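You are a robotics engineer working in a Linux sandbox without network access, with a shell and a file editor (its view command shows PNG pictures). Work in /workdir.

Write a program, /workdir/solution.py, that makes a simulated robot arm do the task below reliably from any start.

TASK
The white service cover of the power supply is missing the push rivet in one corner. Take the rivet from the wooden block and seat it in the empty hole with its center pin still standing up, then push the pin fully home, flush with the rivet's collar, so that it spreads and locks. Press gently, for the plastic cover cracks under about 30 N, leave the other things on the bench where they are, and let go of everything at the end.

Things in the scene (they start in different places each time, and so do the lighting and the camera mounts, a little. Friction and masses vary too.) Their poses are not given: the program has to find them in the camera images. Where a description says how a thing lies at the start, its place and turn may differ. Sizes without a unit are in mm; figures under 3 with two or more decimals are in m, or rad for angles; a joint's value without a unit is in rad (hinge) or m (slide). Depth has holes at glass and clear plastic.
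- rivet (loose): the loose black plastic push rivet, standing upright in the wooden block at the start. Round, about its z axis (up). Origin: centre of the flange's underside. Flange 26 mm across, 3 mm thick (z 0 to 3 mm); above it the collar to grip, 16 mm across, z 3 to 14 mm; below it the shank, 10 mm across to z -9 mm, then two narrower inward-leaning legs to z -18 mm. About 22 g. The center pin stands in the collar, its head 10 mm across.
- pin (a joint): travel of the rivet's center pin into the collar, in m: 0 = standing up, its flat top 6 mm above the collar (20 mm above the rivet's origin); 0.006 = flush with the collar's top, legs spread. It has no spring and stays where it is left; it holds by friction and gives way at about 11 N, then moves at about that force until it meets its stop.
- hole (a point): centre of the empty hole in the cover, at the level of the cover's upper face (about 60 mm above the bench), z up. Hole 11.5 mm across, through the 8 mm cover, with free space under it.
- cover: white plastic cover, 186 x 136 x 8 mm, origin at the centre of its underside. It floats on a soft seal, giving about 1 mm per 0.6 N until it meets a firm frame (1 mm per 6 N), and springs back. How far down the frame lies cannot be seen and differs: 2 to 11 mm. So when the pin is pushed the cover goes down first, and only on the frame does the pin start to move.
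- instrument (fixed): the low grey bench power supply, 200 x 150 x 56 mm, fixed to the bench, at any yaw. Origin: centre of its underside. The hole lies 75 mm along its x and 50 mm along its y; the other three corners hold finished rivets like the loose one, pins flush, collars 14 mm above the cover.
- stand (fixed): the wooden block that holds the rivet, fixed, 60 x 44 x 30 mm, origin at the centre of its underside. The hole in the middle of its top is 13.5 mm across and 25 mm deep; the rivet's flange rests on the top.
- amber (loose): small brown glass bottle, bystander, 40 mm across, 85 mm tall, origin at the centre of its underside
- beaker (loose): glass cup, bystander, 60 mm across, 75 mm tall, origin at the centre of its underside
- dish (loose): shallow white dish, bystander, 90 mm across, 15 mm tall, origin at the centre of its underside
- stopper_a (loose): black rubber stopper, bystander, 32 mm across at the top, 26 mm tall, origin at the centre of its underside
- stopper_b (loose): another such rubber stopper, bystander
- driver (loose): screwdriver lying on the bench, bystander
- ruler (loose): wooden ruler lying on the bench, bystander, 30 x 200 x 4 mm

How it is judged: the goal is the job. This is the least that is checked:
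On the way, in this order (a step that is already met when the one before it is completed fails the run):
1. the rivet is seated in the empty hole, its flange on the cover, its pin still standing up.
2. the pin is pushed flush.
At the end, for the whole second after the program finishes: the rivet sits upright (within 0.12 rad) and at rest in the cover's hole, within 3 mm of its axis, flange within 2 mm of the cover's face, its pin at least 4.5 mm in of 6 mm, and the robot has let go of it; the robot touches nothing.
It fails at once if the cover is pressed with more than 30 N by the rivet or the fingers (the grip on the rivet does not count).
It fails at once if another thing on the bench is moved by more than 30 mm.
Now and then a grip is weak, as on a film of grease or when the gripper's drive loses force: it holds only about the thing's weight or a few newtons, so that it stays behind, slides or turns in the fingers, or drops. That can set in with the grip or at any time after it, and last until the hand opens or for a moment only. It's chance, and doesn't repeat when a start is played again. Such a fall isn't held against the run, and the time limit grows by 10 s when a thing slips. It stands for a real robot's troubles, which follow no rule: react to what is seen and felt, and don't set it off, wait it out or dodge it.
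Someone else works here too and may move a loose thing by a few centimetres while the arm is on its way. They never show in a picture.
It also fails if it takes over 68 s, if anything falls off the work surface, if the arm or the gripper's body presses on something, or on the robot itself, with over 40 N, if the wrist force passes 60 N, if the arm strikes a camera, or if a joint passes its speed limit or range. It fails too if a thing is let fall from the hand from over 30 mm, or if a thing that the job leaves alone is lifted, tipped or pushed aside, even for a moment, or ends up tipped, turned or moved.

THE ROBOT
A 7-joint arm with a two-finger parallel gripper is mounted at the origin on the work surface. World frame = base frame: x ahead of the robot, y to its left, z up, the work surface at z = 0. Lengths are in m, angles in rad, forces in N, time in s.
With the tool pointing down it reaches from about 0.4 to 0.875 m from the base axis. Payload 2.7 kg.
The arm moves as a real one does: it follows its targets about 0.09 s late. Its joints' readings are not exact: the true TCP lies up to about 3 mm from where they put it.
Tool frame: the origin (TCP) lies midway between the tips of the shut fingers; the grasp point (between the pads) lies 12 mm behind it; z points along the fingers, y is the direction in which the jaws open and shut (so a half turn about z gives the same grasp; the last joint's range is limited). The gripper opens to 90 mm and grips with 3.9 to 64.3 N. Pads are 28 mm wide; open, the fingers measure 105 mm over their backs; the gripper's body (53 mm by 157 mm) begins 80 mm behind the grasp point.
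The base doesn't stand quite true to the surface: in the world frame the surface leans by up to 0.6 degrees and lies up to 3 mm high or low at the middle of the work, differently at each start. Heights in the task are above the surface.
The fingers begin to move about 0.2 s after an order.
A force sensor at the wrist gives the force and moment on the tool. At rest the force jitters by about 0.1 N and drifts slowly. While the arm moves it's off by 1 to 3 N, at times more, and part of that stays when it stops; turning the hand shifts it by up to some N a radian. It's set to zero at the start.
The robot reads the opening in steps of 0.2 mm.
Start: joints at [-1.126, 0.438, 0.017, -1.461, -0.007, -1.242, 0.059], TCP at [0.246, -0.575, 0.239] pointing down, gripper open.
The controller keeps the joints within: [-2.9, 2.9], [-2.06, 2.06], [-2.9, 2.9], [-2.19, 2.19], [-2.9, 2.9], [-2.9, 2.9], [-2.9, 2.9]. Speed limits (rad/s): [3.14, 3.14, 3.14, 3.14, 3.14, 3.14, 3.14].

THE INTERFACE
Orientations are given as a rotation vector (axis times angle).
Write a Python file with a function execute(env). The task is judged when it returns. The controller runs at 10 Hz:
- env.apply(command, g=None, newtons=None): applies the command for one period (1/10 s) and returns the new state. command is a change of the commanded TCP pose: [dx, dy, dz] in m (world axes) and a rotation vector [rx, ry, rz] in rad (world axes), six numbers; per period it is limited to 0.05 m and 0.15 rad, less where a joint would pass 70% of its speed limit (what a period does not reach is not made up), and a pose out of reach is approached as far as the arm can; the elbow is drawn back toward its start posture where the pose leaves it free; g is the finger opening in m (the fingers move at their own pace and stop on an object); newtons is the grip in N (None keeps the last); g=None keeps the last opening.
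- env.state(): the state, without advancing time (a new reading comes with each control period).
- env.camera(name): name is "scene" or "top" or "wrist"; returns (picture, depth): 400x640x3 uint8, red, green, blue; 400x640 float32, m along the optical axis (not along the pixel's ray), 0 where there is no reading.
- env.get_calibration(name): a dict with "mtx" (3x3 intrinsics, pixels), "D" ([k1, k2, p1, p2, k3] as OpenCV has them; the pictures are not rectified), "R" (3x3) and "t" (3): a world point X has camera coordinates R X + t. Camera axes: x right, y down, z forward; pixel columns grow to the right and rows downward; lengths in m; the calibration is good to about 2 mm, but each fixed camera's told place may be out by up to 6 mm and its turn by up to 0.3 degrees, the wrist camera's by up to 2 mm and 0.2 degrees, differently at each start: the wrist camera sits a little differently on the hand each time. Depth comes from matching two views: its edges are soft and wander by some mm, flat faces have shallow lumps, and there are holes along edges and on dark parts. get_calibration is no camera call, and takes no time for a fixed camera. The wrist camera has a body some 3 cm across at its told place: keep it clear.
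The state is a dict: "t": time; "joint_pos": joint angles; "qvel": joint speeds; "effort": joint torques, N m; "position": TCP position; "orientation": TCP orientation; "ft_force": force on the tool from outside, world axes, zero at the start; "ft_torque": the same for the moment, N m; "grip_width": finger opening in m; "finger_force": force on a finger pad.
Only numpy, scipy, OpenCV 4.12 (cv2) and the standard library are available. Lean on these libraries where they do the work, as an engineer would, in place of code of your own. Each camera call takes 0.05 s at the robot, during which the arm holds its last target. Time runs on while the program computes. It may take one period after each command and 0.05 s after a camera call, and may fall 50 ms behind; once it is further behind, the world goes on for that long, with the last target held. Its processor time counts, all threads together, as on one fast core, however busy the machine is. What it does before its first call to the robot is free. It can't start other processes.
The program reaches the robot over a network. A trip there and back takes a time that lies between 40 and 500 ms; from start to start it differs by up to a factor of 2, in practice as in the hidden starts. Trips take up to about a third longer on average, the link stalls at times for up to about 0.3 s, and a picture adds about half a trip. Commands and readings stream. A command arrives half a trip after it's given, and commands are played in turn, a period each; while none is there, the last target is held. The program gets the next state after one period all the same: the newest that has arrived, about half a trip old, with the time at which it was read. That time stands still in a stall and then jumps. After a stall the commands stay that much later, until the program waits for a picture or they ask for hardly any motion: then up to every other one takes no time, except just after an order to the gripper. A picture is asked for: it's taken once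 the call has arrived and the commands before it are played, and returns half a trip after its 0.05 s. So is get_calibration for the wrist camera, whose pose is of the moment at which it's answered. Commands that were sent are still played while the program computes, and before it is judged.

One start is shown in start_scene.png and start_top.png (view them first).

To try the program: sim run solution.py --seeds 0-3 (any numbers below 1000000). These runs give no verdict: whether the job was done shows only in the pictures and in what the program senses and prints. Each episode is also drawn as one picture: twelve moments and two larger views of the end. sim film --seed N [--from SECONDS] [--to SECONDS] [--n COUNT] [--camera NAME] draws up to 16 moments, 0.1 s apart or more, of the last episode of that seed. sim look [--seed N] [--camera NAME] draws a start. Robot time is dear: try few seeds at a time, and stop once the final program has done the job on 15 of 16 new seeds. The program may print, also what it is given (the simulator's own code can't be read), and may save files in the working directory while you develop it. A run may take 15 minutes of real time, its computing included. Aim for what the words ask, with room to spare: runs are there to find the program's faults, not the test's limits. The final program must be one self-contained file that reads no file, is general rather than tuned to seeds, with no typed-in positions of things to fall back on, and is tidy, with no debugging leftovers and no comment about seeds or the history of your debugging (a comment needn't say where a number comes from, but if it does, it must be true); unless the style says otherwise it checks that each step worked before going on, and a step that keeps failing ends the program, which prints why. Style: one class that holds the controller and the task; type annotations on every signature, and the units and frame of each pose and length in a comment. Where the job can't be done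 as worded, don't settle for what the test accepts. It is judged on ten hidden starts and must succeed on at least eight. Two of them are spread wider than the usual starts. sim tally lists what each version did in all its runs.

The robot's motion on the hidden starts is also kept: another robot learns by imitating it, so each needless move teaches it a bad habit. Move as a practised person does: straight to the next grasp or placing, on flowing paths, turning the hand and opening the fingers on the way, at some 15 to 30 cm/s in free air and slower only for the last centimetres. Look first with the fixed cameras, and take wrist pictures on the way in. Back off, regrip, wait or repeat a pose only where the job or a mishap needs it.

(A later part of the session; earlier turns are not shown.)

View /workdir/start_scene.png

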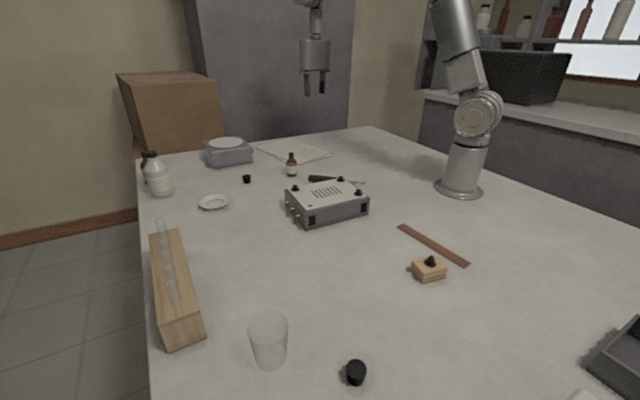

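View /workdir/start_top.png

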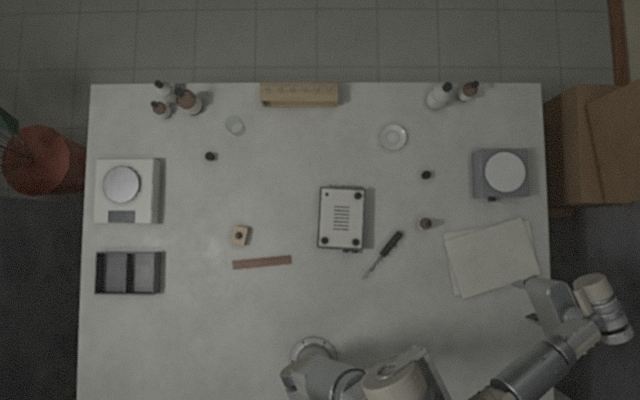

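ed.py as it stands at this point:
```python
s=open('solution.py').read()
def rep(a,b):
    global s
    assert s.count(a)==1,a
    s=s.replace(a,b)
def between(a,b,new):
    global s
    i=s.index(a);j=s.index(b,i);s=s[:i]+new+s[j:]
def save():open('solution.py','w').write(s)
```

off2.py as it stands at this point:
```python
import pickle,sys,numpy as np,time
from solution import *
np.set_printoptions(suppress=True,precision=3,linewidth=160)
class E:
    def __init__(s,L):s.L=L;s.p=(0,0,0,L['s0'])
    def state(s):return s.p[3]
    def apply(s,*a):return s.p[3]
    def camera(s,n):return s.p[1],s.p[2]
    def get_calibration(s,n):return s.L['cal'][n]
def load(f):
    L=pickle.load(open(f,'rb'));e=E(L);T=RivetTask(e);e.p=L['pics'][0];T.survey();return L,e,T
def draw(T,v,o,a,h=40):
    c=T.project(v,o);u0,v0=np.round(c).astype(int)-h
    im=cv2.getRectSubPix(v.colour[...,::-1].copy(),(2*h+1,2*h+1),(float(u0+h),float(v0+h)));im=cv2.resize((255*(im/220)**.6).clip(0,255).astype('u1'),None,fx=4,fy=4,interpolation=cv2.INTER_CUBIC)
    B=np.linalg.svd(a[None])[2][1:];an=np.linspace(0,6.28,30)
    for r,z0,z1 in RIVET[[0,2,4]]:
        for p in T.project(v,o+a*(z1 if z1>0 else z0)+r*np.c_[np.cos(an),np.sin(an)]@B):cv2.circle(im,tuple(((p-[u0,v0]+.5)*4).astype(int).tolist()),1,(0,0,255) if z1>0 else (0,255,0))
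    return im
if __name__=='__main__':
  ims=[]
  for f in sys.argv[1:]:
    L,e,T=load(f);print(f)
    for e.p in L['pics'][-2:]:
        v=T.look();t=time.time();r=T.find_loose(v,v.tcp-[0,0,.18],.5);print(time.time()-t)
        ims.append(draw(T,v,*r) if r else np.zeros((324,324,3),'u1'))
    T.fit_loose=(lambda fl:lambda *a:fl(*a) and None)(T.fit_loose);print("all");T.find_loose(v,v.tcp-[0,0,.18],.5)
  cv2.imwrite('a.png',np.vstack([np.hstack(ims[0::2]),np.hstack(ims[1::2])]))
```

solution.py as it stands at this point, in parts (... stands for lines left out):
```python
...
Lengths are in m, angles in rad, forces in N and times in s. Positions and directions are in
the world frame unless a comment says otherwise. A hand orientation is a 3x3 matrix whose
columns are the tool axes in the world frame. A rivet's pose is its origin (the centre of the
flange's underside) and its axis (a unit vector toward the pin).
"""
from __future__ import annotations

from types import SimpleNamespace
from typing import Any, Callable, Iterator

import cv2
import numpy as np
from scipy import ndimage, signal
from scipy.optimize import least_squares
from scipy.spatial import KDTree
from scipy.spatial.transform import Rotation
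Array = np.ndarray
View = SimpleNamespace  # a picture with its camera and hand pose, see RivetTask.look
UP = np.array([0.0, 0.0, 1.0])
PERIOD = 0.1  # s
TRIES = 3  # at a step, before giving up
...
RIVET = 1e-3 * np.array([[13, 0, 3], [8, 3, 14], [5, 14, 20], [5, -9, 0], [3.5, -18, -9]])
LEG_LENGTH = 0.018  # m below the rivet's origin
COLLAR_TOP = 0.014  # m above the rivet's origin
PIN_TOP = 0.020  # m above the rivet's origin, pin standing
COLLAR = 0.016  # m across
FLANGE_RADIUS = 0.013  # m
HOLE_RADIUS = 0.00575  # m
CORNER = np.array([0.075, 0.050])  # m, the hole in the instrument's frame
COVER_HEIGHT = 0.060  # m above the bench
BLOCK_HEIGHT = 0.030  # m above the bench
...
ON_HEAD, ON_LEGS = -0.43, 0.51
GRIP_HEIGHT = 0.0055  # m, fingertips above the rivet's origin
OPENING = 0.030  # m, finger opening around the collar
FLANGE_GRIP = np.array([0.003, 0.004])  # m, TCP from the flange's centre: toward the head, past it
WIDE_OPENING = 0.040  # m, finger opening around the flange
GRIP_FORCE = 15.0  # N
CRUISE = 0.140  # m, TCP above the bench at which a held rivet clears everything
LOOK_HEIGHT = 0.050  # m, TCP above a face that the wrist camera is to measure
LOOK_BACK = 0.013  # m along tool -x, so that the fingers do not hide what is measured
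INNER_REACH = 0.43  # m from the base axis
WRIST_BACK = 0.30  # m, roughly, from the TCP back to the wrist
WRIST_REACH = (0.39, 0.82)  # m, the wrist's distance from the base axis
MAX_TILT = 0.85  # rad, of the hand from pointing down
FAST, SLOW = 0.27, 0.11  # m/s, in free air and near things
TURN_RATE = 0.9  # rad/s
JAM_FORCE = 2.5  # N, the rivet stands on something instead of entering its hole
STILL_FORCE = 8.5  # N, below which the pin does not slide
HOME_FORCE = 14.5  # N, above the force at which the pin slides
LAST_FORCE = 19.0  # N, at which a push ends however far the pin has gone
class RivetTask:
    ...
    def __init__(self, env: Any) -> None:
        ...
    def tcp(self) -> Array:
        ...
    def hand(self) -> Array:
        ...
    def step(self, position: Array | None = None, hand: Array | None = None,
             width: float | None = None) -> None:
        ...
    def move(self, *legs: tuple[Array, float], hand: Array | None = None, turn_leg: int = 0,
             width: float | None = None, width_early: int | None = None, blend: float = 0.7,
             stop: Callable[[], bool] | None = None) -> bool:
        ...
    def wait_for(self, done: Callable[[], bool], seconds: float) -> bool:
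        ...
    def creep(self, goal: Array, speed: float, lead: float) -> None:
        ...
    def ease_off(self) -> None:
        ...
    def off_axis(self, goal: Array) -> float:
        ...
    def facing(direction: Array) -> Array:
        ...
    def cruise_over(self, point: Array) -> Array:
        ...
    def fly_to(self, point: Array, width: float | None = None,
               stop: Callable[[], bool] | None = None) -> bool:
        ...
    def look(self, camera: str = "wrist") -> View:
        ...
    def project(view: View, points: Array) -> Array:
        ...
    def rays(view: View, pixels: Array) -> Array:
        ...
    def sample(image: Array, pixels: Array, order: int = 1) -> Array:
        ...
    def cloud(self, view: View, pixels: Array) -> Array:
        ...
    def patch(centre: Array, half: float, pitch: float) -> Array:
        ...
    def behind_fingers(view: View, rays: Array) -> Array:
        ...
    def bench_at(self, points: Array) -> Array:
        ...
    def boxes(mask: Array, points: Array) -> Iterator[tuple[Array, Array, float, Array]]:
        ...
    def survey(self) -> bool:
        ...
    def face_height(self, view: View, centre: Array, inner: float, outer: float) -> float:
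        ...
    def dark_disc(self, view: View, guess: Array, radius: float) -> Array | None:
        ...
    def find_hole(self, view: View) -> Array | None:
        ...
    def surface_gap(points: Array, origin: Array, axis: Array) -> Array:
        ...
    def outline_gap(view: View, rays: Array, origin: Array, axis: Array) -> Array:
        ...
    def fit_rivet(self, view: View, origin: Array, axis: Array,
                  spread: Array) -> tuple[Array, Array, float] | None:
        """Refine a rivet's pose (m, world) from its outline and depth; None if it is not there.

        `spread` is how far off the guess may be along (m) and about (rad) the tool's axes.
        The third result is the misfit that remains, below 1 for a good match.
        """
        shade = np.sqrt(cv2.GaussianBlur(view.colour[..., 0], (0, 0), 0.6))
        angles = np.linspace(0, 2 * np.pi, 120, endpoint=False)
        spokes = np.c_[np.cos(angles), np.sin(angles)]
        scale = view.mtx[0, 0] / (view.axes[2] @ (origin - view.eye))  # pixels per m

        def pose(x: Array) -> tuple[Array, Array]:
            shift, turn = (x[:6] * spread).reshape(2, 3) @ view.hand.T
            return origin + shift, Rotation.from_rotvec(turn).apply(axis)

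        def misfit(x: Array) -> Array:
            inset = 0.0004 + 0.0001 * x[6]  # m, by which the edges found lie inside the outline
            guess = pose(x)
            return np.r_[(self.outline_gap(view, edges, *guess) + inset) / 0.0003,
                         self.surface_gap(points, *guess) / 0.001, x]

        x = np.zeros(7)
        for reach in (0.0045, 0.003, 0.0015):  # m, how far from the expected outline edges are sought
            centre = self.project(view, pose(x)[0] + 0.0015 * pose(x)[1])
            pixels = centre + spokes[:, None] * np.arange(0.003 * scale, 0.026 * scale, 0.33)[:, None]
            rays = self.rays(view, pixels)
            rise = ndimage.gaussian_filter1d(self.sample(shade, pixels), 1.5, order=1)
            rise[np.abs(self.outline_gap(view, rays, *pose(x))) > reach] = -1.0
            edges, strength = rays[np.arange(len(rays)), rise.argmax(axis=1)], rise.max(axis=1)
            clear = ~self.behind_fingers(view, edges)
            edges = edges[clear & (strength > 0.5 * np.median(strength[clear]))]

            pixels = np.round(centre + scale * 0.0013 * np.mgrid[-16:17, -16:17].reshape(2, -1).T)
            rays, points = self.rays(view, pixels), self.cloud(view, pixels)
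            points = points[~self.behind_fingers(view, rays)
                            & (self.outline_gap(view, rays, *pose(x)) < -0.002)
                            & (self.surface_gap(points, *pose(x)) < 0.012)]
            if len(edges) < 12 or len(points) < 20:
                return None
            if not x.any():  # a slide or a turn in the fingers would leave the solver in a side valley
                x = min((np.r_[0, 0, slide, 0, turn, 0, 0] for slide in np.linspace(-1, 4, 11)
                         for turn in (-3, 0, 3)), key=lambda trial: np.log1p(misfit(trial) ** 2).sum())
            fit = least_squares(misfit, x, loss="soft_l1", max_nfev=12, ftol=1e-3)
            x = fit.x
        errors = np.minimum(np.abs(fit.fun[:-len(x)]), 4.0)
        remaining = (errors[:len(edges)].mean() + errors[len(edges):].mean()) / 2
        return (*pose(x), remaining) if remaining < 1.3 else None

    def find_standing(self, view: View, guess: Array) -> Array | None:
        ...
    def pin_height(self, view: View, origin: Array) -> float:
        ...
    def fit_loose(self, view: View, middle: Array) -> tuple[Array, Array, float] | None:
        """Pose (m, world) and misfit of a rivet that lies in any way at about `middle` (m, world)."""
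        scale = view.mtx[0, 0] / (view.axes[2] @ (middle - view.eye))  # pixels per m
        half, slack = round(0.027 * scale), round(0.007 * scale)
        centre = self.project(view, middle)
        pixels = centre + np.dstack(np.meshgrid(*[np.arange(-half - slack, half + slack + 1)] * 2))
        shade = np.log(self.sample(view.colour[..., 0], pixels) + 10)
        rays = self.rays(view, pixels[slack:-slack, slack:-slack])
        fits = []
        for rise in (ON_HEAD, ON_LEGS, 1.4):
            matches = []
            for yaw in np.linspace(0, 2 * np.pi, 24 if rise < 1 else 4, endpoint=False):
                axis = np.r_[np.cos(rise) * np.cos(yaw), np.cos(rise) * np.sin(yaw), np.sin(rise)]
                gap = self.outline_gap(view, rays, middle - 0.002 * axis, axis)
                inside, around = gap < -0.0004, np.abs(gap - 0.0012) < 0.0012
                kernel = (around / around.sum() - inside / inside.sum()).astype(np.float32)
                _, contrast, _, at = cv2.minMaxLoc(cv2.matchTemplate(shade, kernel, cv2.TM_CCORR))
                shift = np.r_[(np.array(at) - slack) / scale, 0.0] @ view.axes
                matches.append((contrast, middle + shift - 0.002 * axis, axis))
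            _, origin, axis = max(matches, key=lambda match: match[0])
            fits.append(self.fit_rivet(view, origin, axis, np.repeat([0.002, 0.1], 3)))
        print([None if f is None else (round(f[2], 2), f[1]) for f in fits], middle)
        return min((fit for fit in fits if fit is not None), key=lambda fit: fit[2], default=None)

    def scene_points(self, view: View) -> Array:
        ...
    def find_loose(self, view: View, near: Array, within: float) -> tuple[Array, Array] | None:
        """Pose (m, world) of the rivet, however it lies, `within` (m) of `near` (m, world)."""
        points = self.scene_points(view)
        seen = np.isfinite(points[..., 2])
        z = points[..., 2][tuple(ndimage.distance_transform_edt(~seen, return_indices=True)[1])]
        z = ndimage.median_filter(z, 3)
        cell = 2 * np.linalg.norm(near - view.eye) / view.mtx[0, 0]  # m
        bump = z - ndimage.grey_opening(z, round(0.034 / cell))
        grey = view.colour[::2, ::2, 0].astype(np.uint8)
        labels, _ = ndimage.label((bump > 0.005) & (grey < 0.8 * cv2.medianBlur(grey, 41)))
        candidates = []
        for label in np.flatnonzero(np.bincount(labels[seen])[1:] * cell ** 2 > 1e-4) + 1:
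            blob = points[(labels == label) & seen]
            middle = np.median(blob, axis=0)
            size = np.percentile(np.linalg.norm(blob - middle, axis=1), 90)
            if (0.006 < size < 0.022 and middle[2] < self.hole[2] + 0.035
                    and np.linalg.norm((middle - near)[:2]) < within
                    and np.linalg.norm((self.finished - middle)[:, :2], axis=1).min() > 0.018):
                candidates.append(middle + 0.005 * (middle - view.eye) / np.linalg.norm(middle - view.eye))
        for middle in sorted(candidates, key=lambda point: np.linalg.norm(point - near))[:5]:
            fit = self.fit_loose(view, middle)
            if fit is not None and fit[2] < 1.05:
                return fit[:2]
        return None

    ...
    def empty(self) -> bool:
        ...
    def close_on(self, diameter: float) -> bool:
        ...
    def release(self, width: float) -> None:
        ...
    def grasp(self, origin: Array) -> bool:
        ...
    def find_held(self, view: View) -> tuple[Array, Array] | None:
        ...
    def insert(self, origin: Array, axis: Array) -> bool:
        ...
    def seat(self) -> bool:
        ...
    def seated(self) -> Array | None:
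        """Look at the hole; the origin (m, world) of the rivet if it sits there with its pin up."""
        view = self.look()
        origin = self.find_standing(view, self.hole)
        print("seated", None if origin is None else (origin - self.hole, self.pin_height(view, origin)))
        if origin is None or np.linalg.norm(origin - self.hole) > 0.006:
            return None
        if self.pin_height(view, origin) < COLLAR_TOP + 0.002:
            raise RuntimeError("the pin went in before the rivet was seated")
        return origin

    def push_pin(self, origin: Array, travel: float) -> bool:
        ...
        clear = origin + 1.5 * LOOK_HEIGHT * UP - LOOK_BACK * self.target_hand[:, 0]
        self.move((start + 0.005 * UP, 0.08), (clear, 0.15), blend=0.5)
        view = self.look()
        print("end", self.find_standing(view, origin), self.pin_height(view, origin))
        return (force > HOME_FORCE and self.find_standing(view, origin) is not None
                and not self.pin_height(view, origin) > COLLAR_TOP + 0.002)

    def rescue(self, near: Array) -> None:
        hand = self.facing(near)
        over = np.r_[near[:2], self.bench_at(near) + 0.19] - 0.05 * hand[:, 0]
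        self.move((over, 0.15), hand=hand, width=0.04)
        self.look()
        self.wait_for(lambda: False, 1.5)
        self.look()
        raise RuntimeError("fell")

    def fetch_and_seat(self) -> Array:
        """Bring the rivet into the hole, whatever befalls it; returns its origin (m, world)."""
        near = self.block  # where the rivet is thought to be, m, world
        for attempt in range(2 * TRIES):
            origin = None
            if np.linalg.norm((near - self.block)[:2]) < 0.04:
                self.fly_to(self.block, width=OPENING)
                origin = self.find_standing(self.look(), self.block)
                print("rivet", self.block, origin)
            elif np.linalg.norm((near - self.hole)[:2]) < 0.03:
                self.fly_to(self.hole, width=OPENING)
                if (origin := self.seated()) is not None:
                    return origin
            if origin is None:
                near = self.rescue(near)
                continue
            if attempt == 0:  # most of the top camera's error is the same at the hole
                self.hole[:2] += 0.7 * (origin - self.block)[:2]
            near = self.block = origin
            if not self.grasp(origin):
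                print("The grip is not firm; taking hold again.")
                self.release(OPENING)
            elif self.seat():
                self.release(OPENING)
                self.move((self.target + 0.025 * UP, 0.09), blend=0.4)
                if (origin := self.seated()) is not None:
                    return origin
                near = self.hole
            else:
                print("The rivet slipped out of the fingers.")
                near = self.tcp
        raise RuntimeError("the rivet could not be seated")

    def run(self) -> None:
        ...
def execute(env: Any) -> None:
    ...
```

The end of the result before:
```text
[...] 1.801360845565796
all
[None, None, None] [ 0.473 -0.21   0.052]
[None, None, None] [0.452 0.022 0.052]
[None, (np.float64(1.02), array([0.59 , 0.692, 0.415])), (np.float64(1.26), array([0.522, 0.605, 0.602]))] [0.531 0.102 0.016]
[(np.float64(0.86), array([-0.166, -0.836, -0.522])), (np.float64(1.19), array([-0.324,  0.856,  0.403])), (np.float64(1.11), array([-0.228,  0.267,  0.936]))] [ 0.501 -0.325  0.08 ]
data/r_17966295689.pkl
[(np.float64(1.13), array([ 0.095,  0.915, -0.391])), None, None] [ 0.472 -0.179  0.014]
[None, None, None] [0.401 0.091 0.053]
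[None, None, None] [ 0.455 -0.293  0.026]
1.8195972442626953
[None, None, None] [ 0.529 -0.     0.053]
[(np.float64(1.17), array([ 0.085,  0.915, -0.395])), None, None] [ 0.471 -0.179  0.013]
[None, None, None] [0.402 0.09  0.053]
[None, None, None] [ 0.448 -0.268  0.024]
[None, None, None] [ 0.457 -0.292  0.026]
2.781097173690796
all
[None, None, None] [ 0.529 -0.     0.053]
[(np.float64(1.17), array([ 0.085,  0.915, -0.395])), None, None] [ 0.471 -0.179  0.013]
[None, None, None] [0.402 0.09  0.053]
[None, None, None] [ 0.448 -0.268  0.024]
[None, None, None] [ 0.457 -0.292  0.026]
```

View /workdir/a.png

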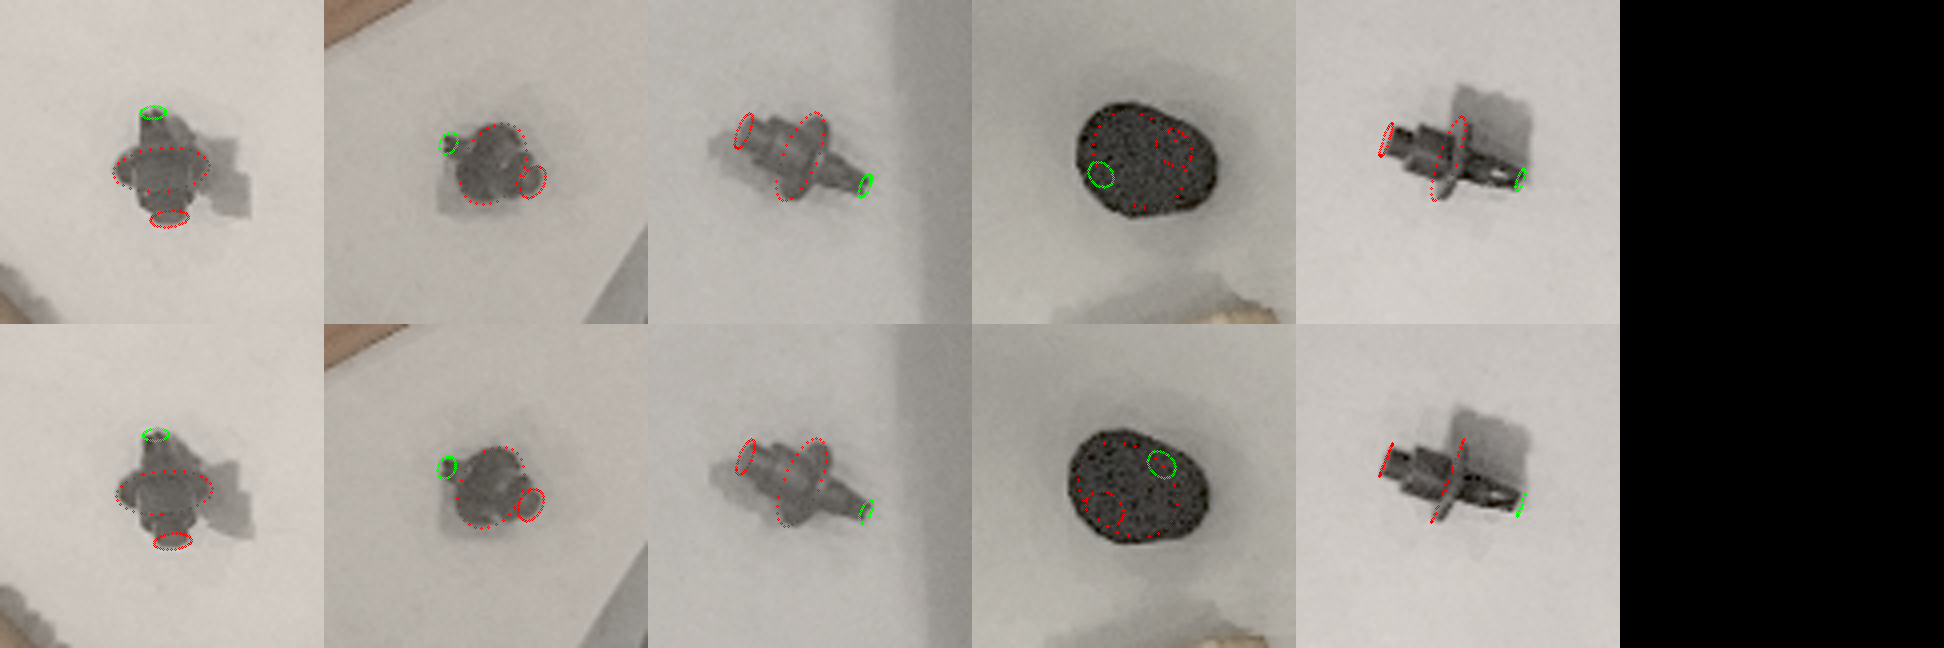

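```bash
cd /workdir; cat > edit5.py <<'E'
from ed import *
rep("""            inset = 0.0004 + 0.0001 * x[6]  # m, by which the edges found lie inside the outline
            guess = pose(x)
            return np.r_[(self.outline_gap(view, edges, *guess) + inset) / 0.0003,
                         self.surface_gap(points, *guess) / 0.001, x]""","""            inset = 0.0004 + 0.0001 * x[6]  # m, by which the edges found lie inside the outline
            guess = pose(x)
            return np.r_[(self.outline_gap(view, edges, *guess) + inset) * scale / 0.5,
                         self.surface_gap(points, *guess) * scale / 1.6, x]""")
rep("if remaining < 1.3 else None","if remaining < 1.2 else None")
rep("The third result is the misfit that remains, below 1 for a good match.","The third result is the misfit that remains, in units of the expected noise.")
rep("""                matches.append((contrast, middle + shift - 0.002 * axis, axis))
            _, origin, axis = max(matches, key=lambda match: match[0])
            fits.append(self.fit_rivet(view, origin, axis, np.repeat([0.002, 0.1], 3)))
""","""                matches.append((contrast, middle + shift - 0.002 * axis, axis))
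            contrast, origin, axis = max(matches, key=lambda match: match[0])
            print("  share", contrast / full_contrast)
            if contrast > 0.45 * full_contrast:  # else the dark thing has another shape
                fits.append(self.fit_rivet(view, origin, axis, np.repeat([0.002, 0.1], 3)))
""")
rep("""        fits = []
""","""        full_contrast = max(np.ptp(np.percentile(shade, [3, 70])), 0.4)
        fits = []
""")
rep("if fit is not None and fit[2] < 1.05:","if fit is not None:")
between("    def rescue(","    def fetch_and_seat",'''    def awkwardness(self, ground: Array, tree: KDTree, tcp: Array, hand: Array) -> float:
        """Cost of a pose of the open hand (m, world): its turn, and above 100 if it is not possible.

        `ground` holds the points (m, world) of what lies around, `tree` their x and y.
        """
        back = np.linspace(0.0, 0.08, 9)  # m from the fingertips
        fingers = np.c_[np.minimum(0.0095 + back / 4, 0.014), WIDE_OPENING / 2 + 0.006 + back / 4, -back]
        body = np.c_[np.full(5, 0.027), np.linspace(0.0, 0.079, 5), np.full(5, -0.085)]
        shell = np.vstack([np.vstack([fingers, body]) * [x, y, 1] for x in (-1, 1) for y in (-1, 1)])
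        shell = tcp + shell @ hand.T
        below = ground[tree.query(shell[:, :2], k=6)[1], 2].max(axis=1)
        reach = np.linalg.norm((tcp - WRIST_BACK * hand[:, 2])[:2])
        now, then = (np.arctan2(np.cross(at, axes[:, 0])[2], at[:2] @ axes[:2, 0])  # the last joint's share
                     for at, axes in ((self.target, self.target_hand), (tcp, hand)))
        overlap = max((below - shell[:, 2]).max() - 0.001, 0.0)  # m
        overreach = max(WRIST_REACH[0] - reach, reach - WRIST_REACH[1], 0.0)  # m
        return abs(then - now) + 100 * (abs(then) > 2.2) + 2e4 * overlap + 5e3 * overreach

    @staticmethod
    def flange_grip(origin: Array, axis: Array, lean: float, side: int) -> tuple[Array, Array]:
        """TCP position (m, world) and hand that take a rivet by the rim of its flange.

        The hand leans by `lean` (rad) toward the head, with its camera on that `side` (1) or not (-1).
        """
        head = RivetTask.facing(axis)
        hand = Rotation.from_rotvec(-lean * head[:, 1]).as_matrix() @ head
        tcp = origin + 0.0015 * axis + hand[:, ::2] @ FLANGE_GRIP
        return tcp, hand * [side, side, 1]

    def search(self, near: Array) -> tuple[View, Array, Array]:
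        """Look for the rivet around `near` (m, world); the picture and the rivet's pose (m, world)."""
        for spot in (near, (self.block + self.hole) / 2, self.hole, self.block):
            hand = self.facing(spot)
            reach = max(np.linalg.norm(spot[:2]) - 0.04, INNER_REACH)
            over = reach * hand[:, 0] + (self.bench_at(spot) + CRUISE + 0.02) * UP
            rise = np.r_[self.target[:2], max(self.target[2], over[2] - 0.04)]
            self.move((rise, 0.16), (over, FAST), hand=hand, turn_leg=1, width=WIDE_OPENING)
            view = self.look()
            found = self.find_loose(view, np.r_[spot[:2], self.bench_at(spot)], 0.35)
            if found is not None:
                return view, *found
        raise RuntimeError("the fallen rivet was not found")

    def rescue(self, near: Array) -> Array:
        """Pick up the rivet that fell around `near` (m, world); returns where it is left (m, world).

        It is stood in the block. If that takes too steep a tilt of the hand, it is laid down on its
        legs instead, from where the next call can do it.
        """
        view, origin, axis = self.search(near)
        ground = self.scene_points(view).reshape(-1, 3)
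        ground = ground[self.surface_gap(ground, origin, axis) > 0.006]
        ground = np.vstack([ground, self.patch(origin - 0.015 * UP, 0.02, 0.003).reshape(-1, 3)])
        cost = partial(self.awkwardness, ground, KDTree(ground[:, :2]))

        best_lean = min(0.35, np.arccos(axis[2]))
        lean, side = min(((best_lean - less, side) for less in np.arange(0, 0.75, 0.12) for side in (1, -1)),
                         key=lambda way: cost(*self.flange_grip(origin, axis, *way)) + 10 * abs(way[0] - best_lean))
        tcp, hand = self.flange_grip(origin, axis, lean, side)
        print("rescue", origin, axis, lean, side, cost(tcp, hand))
        if cost(tcp, hand) > 100:
            raise RuntimeError("the fallen rivet lies where the fingers cannot take it")
        over = tcp - LOOK_HEIGHT * hand[:, 2]
        self.move((np.r_[(tcp - 0.1 * hand[:, 2])[:2], min(self.target[2], self.cruise_over(tcp)[2])], FAST),
                  (over, SLOW), hand=hand)
        closer = self.find_loose(self.look(), origin, 0.04)
        print("closer", closer)
        if closer is not None:
            origin, axis = closer
            heading = self.facing(axis)[:, 0] @ hand[:, 0]
            tcp, hand = self.flange_grip(origin, axis, lean, 1 if heading > 0 else -1)
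        tare = self.state["ft_force"]
        if not (self.move((tcp - 0.025 * hand[:, 2], 0.08), (tcp, 0.03), hand=hand, blend=0.4,
                          stop=lambda: (self.state["ft_force"] - tare)[2] > 2 * JAM_FORCE)):
            self.ease_off()
        self.step(width=0.0)
        held = (origin - self.tcp) @ self.hand, axis @ hand  # the rivet's pose, m, tool frame
        if not self.close_on(2 * FLANGE_RADIUS):
            print("no grip", self.state["grip_width"])
            self.release(WIDE_OPENING)
            return origin

        upright = np.arccos(-held[1][2]) < MAX_TILT
        rest = ON_LEGS + 0.08  # rad: the legs touch down first
        new_axis = UP if upright else np.cos(rest) * self.facing(axis)[:, 0] + np.sin(rest) * UP
        new_origin = self.block + 0.008 * UP if upright else origin + (0.0015 * axis[2] + 0.001) * UP
        righted = Rotation.align_vectors([new_axis], [axis])[0]
        ways = []
        for yaw in np.linspace(-np.pi, np.pi, 24, endpoint=False):
            turned = (Rotation.from_euler("z", yaw) * righted).as_matrix() @ hand
            place = new_origin - turned @ held[0]
            next_cost = 0.0 if upright else min(
                cost(*self.flange_grip(new_origin, turned @ held[1], 0.35, way)) for way in (1, -1))
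            ways.append((cost(place, turned) + next_cost / 10, place, turned))
        price, place, turned = min(ways, key=lambda way: way[0])
        print("place", upright, price, place, turned[:, 2])
        if upright:
            legs = ((self.cruise_over(tcp) - 0.02 * UP, 0.16), (self.cruise_over(place) - 0.02 * UP, FAST),
                    (place + 0.022 * UP, SLOW), (place + 0.013 * UP, 0.04))
        else:
            legs = ((tcp + 0.025 * UP, SLOW), (place + 0.025 * UP, SLOW), (place + 0.006 * UP, 0.05))
        if not self.move(*legs, hand=turned, turn_leg=1, stop=self.empty):
            return self.last_grip
        tare = self.state["ft_force"]
        for _ in range(40):
            if self.tcp[2] < place[2] + 0.0005 or (self.state["ft_force"] - tare)[2] > JAM_FORCE:
                break
            self.creep(place - 0.001 * UP, 0.015, 0.004)
        print("set down", self.tcp - place, self.state["ft_force"] - tare, self.state["grip_width"])
        self.release(WIDE_OPENING + 0.004)
        return new_origin

''')
rep("from types import","from functools import partial\nfrom types import")
rep("                near = self.tcp\n","                near = self.last_grip\n")
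rep('''        if self.pin_height(view, origin) < COLLAR_TOP + 0.002:
''','''        self.pin_travel = self.pin_height(view, origin) - COLLAR_TOP
        if self.pin_travel < 0.002:
''')
save()
E
python3 edit5.py; OMP_NUM_THREADS=1 python3 off2.py data/r_{17936417908,17942417851,17939753723,17940604402,17970553734,17966295689}.pkl | tr '\n' ' ' | sed 's/data/\ndata/g; s/\] \[\([ 0-9.-]*\)\] /] [\1]\n/g; s/\(share [-0-9.]\{4\}\)[0-9]*/\1/g;s/np.float64//g'
```

View /workdir/a.png

```text

data/r_17936417908.pkl   share 0.27   share 0.28   share 0.20 [] [0.462 0.179 0.036]
  share 0.58   share 0.64   share 0.48 [((0.82), array([-0.91 ,  0.17 , -0.379])), ((0.54), array([-0.722, -0.431,  0.542])), ((1.05), array([ 0.204, -0.022,  0.979]))] [0.439 0.277 0.013]
0.6070382595062256   share 0.59   share 0.64   share 0.49 [((0.94), array([-0.907,  0.203, -0.368])), ((0.63), array([-0.731, -0.423,  0.536])), ((1.07), array([0.225, 0.013, 0.974]))] [0.438 0.277 0.013]
0.46724414825439453 all   share 0.59   share 0.64   share 0.49 [((0.94), array([-0.907,  0.203, -0.368])), ((0.63), array([-0.731, -0.423,  0.536])), ((1.07), array([0.225, 0.013, 0.974]))] [0.438 0.277 0.013]
  share 0.35   share 0.37   share 0.25 [] [0.372 0.333 0.013]
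  share 0.37   share 0.31   share 0.28 [] [0.394 0.35  0.017]
  share 0.12   share 0.17   share 0.10 [] [ 0.553 -0.279  0.072]

data/r_17942417851.pkl   share 0.57   share 0.64   share 0.55 [((0.72), array([-0.075,  0.814, -0.577])), ((0.42), array([ 0.014, -0.848,  0.53 ])), ((0.99), array([-0.086, -0.003,  0.996]))] [0.281 0.169 0.01 ]
0.44866299629211426   share 0.22   share 0.22   share 0.19 [] [0.4   0.113 0.027]
  share 0.58   share 0.63   share 0.55 [((0.7), array([-0.088,  0.802, -0.59 ])), ((0.43), array([ 0.027, -0.842,  0.538])), ((0.99), array([-0.088,  0.018,  0.996]))] [0.281 0.169 0.009]
0.5493521690368652 all   share 0.22   share 0.22   share 0.19 [] [0.4   0.113 0.027]
  share 0.58   share 0.63   share 0.55 [((0.7), array([-0.088,  0.802, -0.59 ])), ((0.43), array([ 0.027, -0.842,  0.538])), ((0.99), array([-0.088,  0.018,  0.996]))] [0.281 0.169 0.009]
  share 0.06   share 0.04   share 0.02 [] [0.492 0.174 0.047]
  share 0.15   share 0.10   share 0.07 [] [ 0.508 -0.065  0.05 ]
  share 0.37   share 0.33   share 0.28 [] [0.385 0.399 0.015]

data/r_17939753723.pkl   share 0.15   share 0.15   share 0.09 [] [0.566 0.139 0.049]
  share 0.54   share 0.66   share 0.46 [((0.73), array([ 0.183,  0.98 , -0.08 ])), ((0.49), array([0.221, 0.814, 0.537])), None] [0.607 0.238 0.013]
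0.5888059139251709   share 0.53   share 0.64   share 0.46 [((0.74), array([ 0.178,  0.973, -0.147])), ((0.53), array([0.22 , 0.802, 0.555])), ((1.17), array([ 0.175, -0.371,  0.912]))] [0.607 0.238 0.013]
0.4411187171936035 all   share 0.53   share 0.64   share 0.46 [((0.74), array([ 0.178,  0.973, -0.147])), ((0.53), array([0.22 , 0.802, 0.555])), ((1.17), array([ 0.175, -0.371,  0.912]))] [0.607 0.238 0.013]
  share 0.31   share 0.30   share 0.16 [] [0.609 0.017 0.049]
  share 0.42   share 0.40   share 0.40 [] [0.606 0.372 0.021]
  share 0.43   share 0.43   share 0.36 [] [0.649 0.427 0.021]
  share 0.33   share 0.29   share 0.22 [] [ 0.483 -0.238  0.019]

data/r_17940604402.pkl   share 0.38   share 0.30   share 0.28 [] [0.526 0.099 0.028]
  share 0.49   share 0.55   share 0.40 [((1.06), array([ 0.443, -0.763, -0.471])), ((0.66), array([-0.371,  0.754,  0.543]))] [0.578 0.244 0.013]
0.45413637161254883   share 0.38   share 0.31   share 0.28 [] [0.526 0.099 0.028]
  share 0.49   share 0.55   share 0.41 [((1.17), array([ 0.471, -0.784, -0.403])), ((0.62), array([-0.382,  0.749,  0.542]))] [0.579 0.244 0.014]
0.45380449295043945 all   share 0.38   share 0.31   share 0.28 [] [0.526 0.099 0.028]
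  share 0.49   share 0.55   share 0.41 [((1.17), array([ 0.471, -0.784, -0.403])), ((0.62), array([-0.382,  0.749,  0.542]))] [0.579 0.244 0.014]
  share 0.45   share 0.43   share 0.44 [None] [0.54  0.327 0.021]
  share 0.21   share 0.21   share 0.21 [] [ 0.693 -0.018  0.053]
  share 0.44   share 0.44   share 0.38 [] [0.616 0.351 0.02 ]

data/r_17970553734.pkl   share 0.10   share 0.08   share 0.04 [] [0.45  0.022 0.052]
  share 0.59   share 0.64   share 0.41 [((1.07), array([-0.467, -0.77 , -0.435])), ((0.56), array([0.587, 0.658, 0.471]))] [0.53  0.101 0.016]
0.5720446109771729   share 0.18   share 0.15   share 0.08 [] [ 0.473 -0.21   0.052]
  share 0.10   share 0.07   share 0.05 [] [0.452 0.022 0.052]
  share 0.59   share 0.66   share 0.41 [((0.94), array([-0.47 , -0.727, -0.5  ])), ((0.55), array([0.59 , 0.644, 0.486]))] [0.531 0.102 0.016]
0.6306109428405762 all   share 0.18   share 0.15   share 0.08 [] [ 0.473 -0.21   0.052]
  share 0.10   share 0.07   share 0.05 [] [0.452 0.022 0.052]
  share 0.59   share 0.66   share 0.41 [((0.94), array([-0.47 , -0.727, -0.5  ])), ((0.55), array([0.59 , 0.644, 0.486]))] [0.531 0.102 0.016]
  share 0.61   share 0.61   share 0.61 [((0.62), array([-0.151, -0.845, -0.514])), ((0.89), array([-0.369,  0.851,  0.375])), ((0.82), array([-0.038,  0.198,  0.979]))] [ 0.501 -0.325  0.08 ]

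data/r_17966295689.pkl   share 0.63   share 0.47   share 0.41 [((0.63), array([ 0.089,  0.914, -0.397])), ((1.13), array([-0.155, -0.956,  0.25 ]))] [ 0.472 -0.179  0.014]
0.3873779773712158   share 0.23   share 0.21   share 0.15 [] [ 0.529 -0.     0.053]
  share 0.63   share 0.46   share 0.44 [((0.65), array([ 0.085,  0.916, -0.393])), ((1.18), array([-0.157, -0.958,  0.239]))] [ 0.471 -0.179  0.013]
0.557445764541626 all   share 0.23   share 0.21   share 0.15 [] [ 0.529 -0.     0.053]
  share 0.63   share 0.46   share 0.44 [((0.65), array([ 0.085,  0.916, -0.393])), ((1.18), array([-0.157, -0.958,  0.239]))] [ 0.471 -0.179  0.013]
  share 0.15   share 0.13   share 0.07 [] [0.402 0.09  0.053]
  share 0.30   share 0.31   share 0.23 [] [ 0.448 -0.268  0.024]
  share 0.45   share 0.43   share 0.42 [None] [ 0.457 -0.292  0.026]
```

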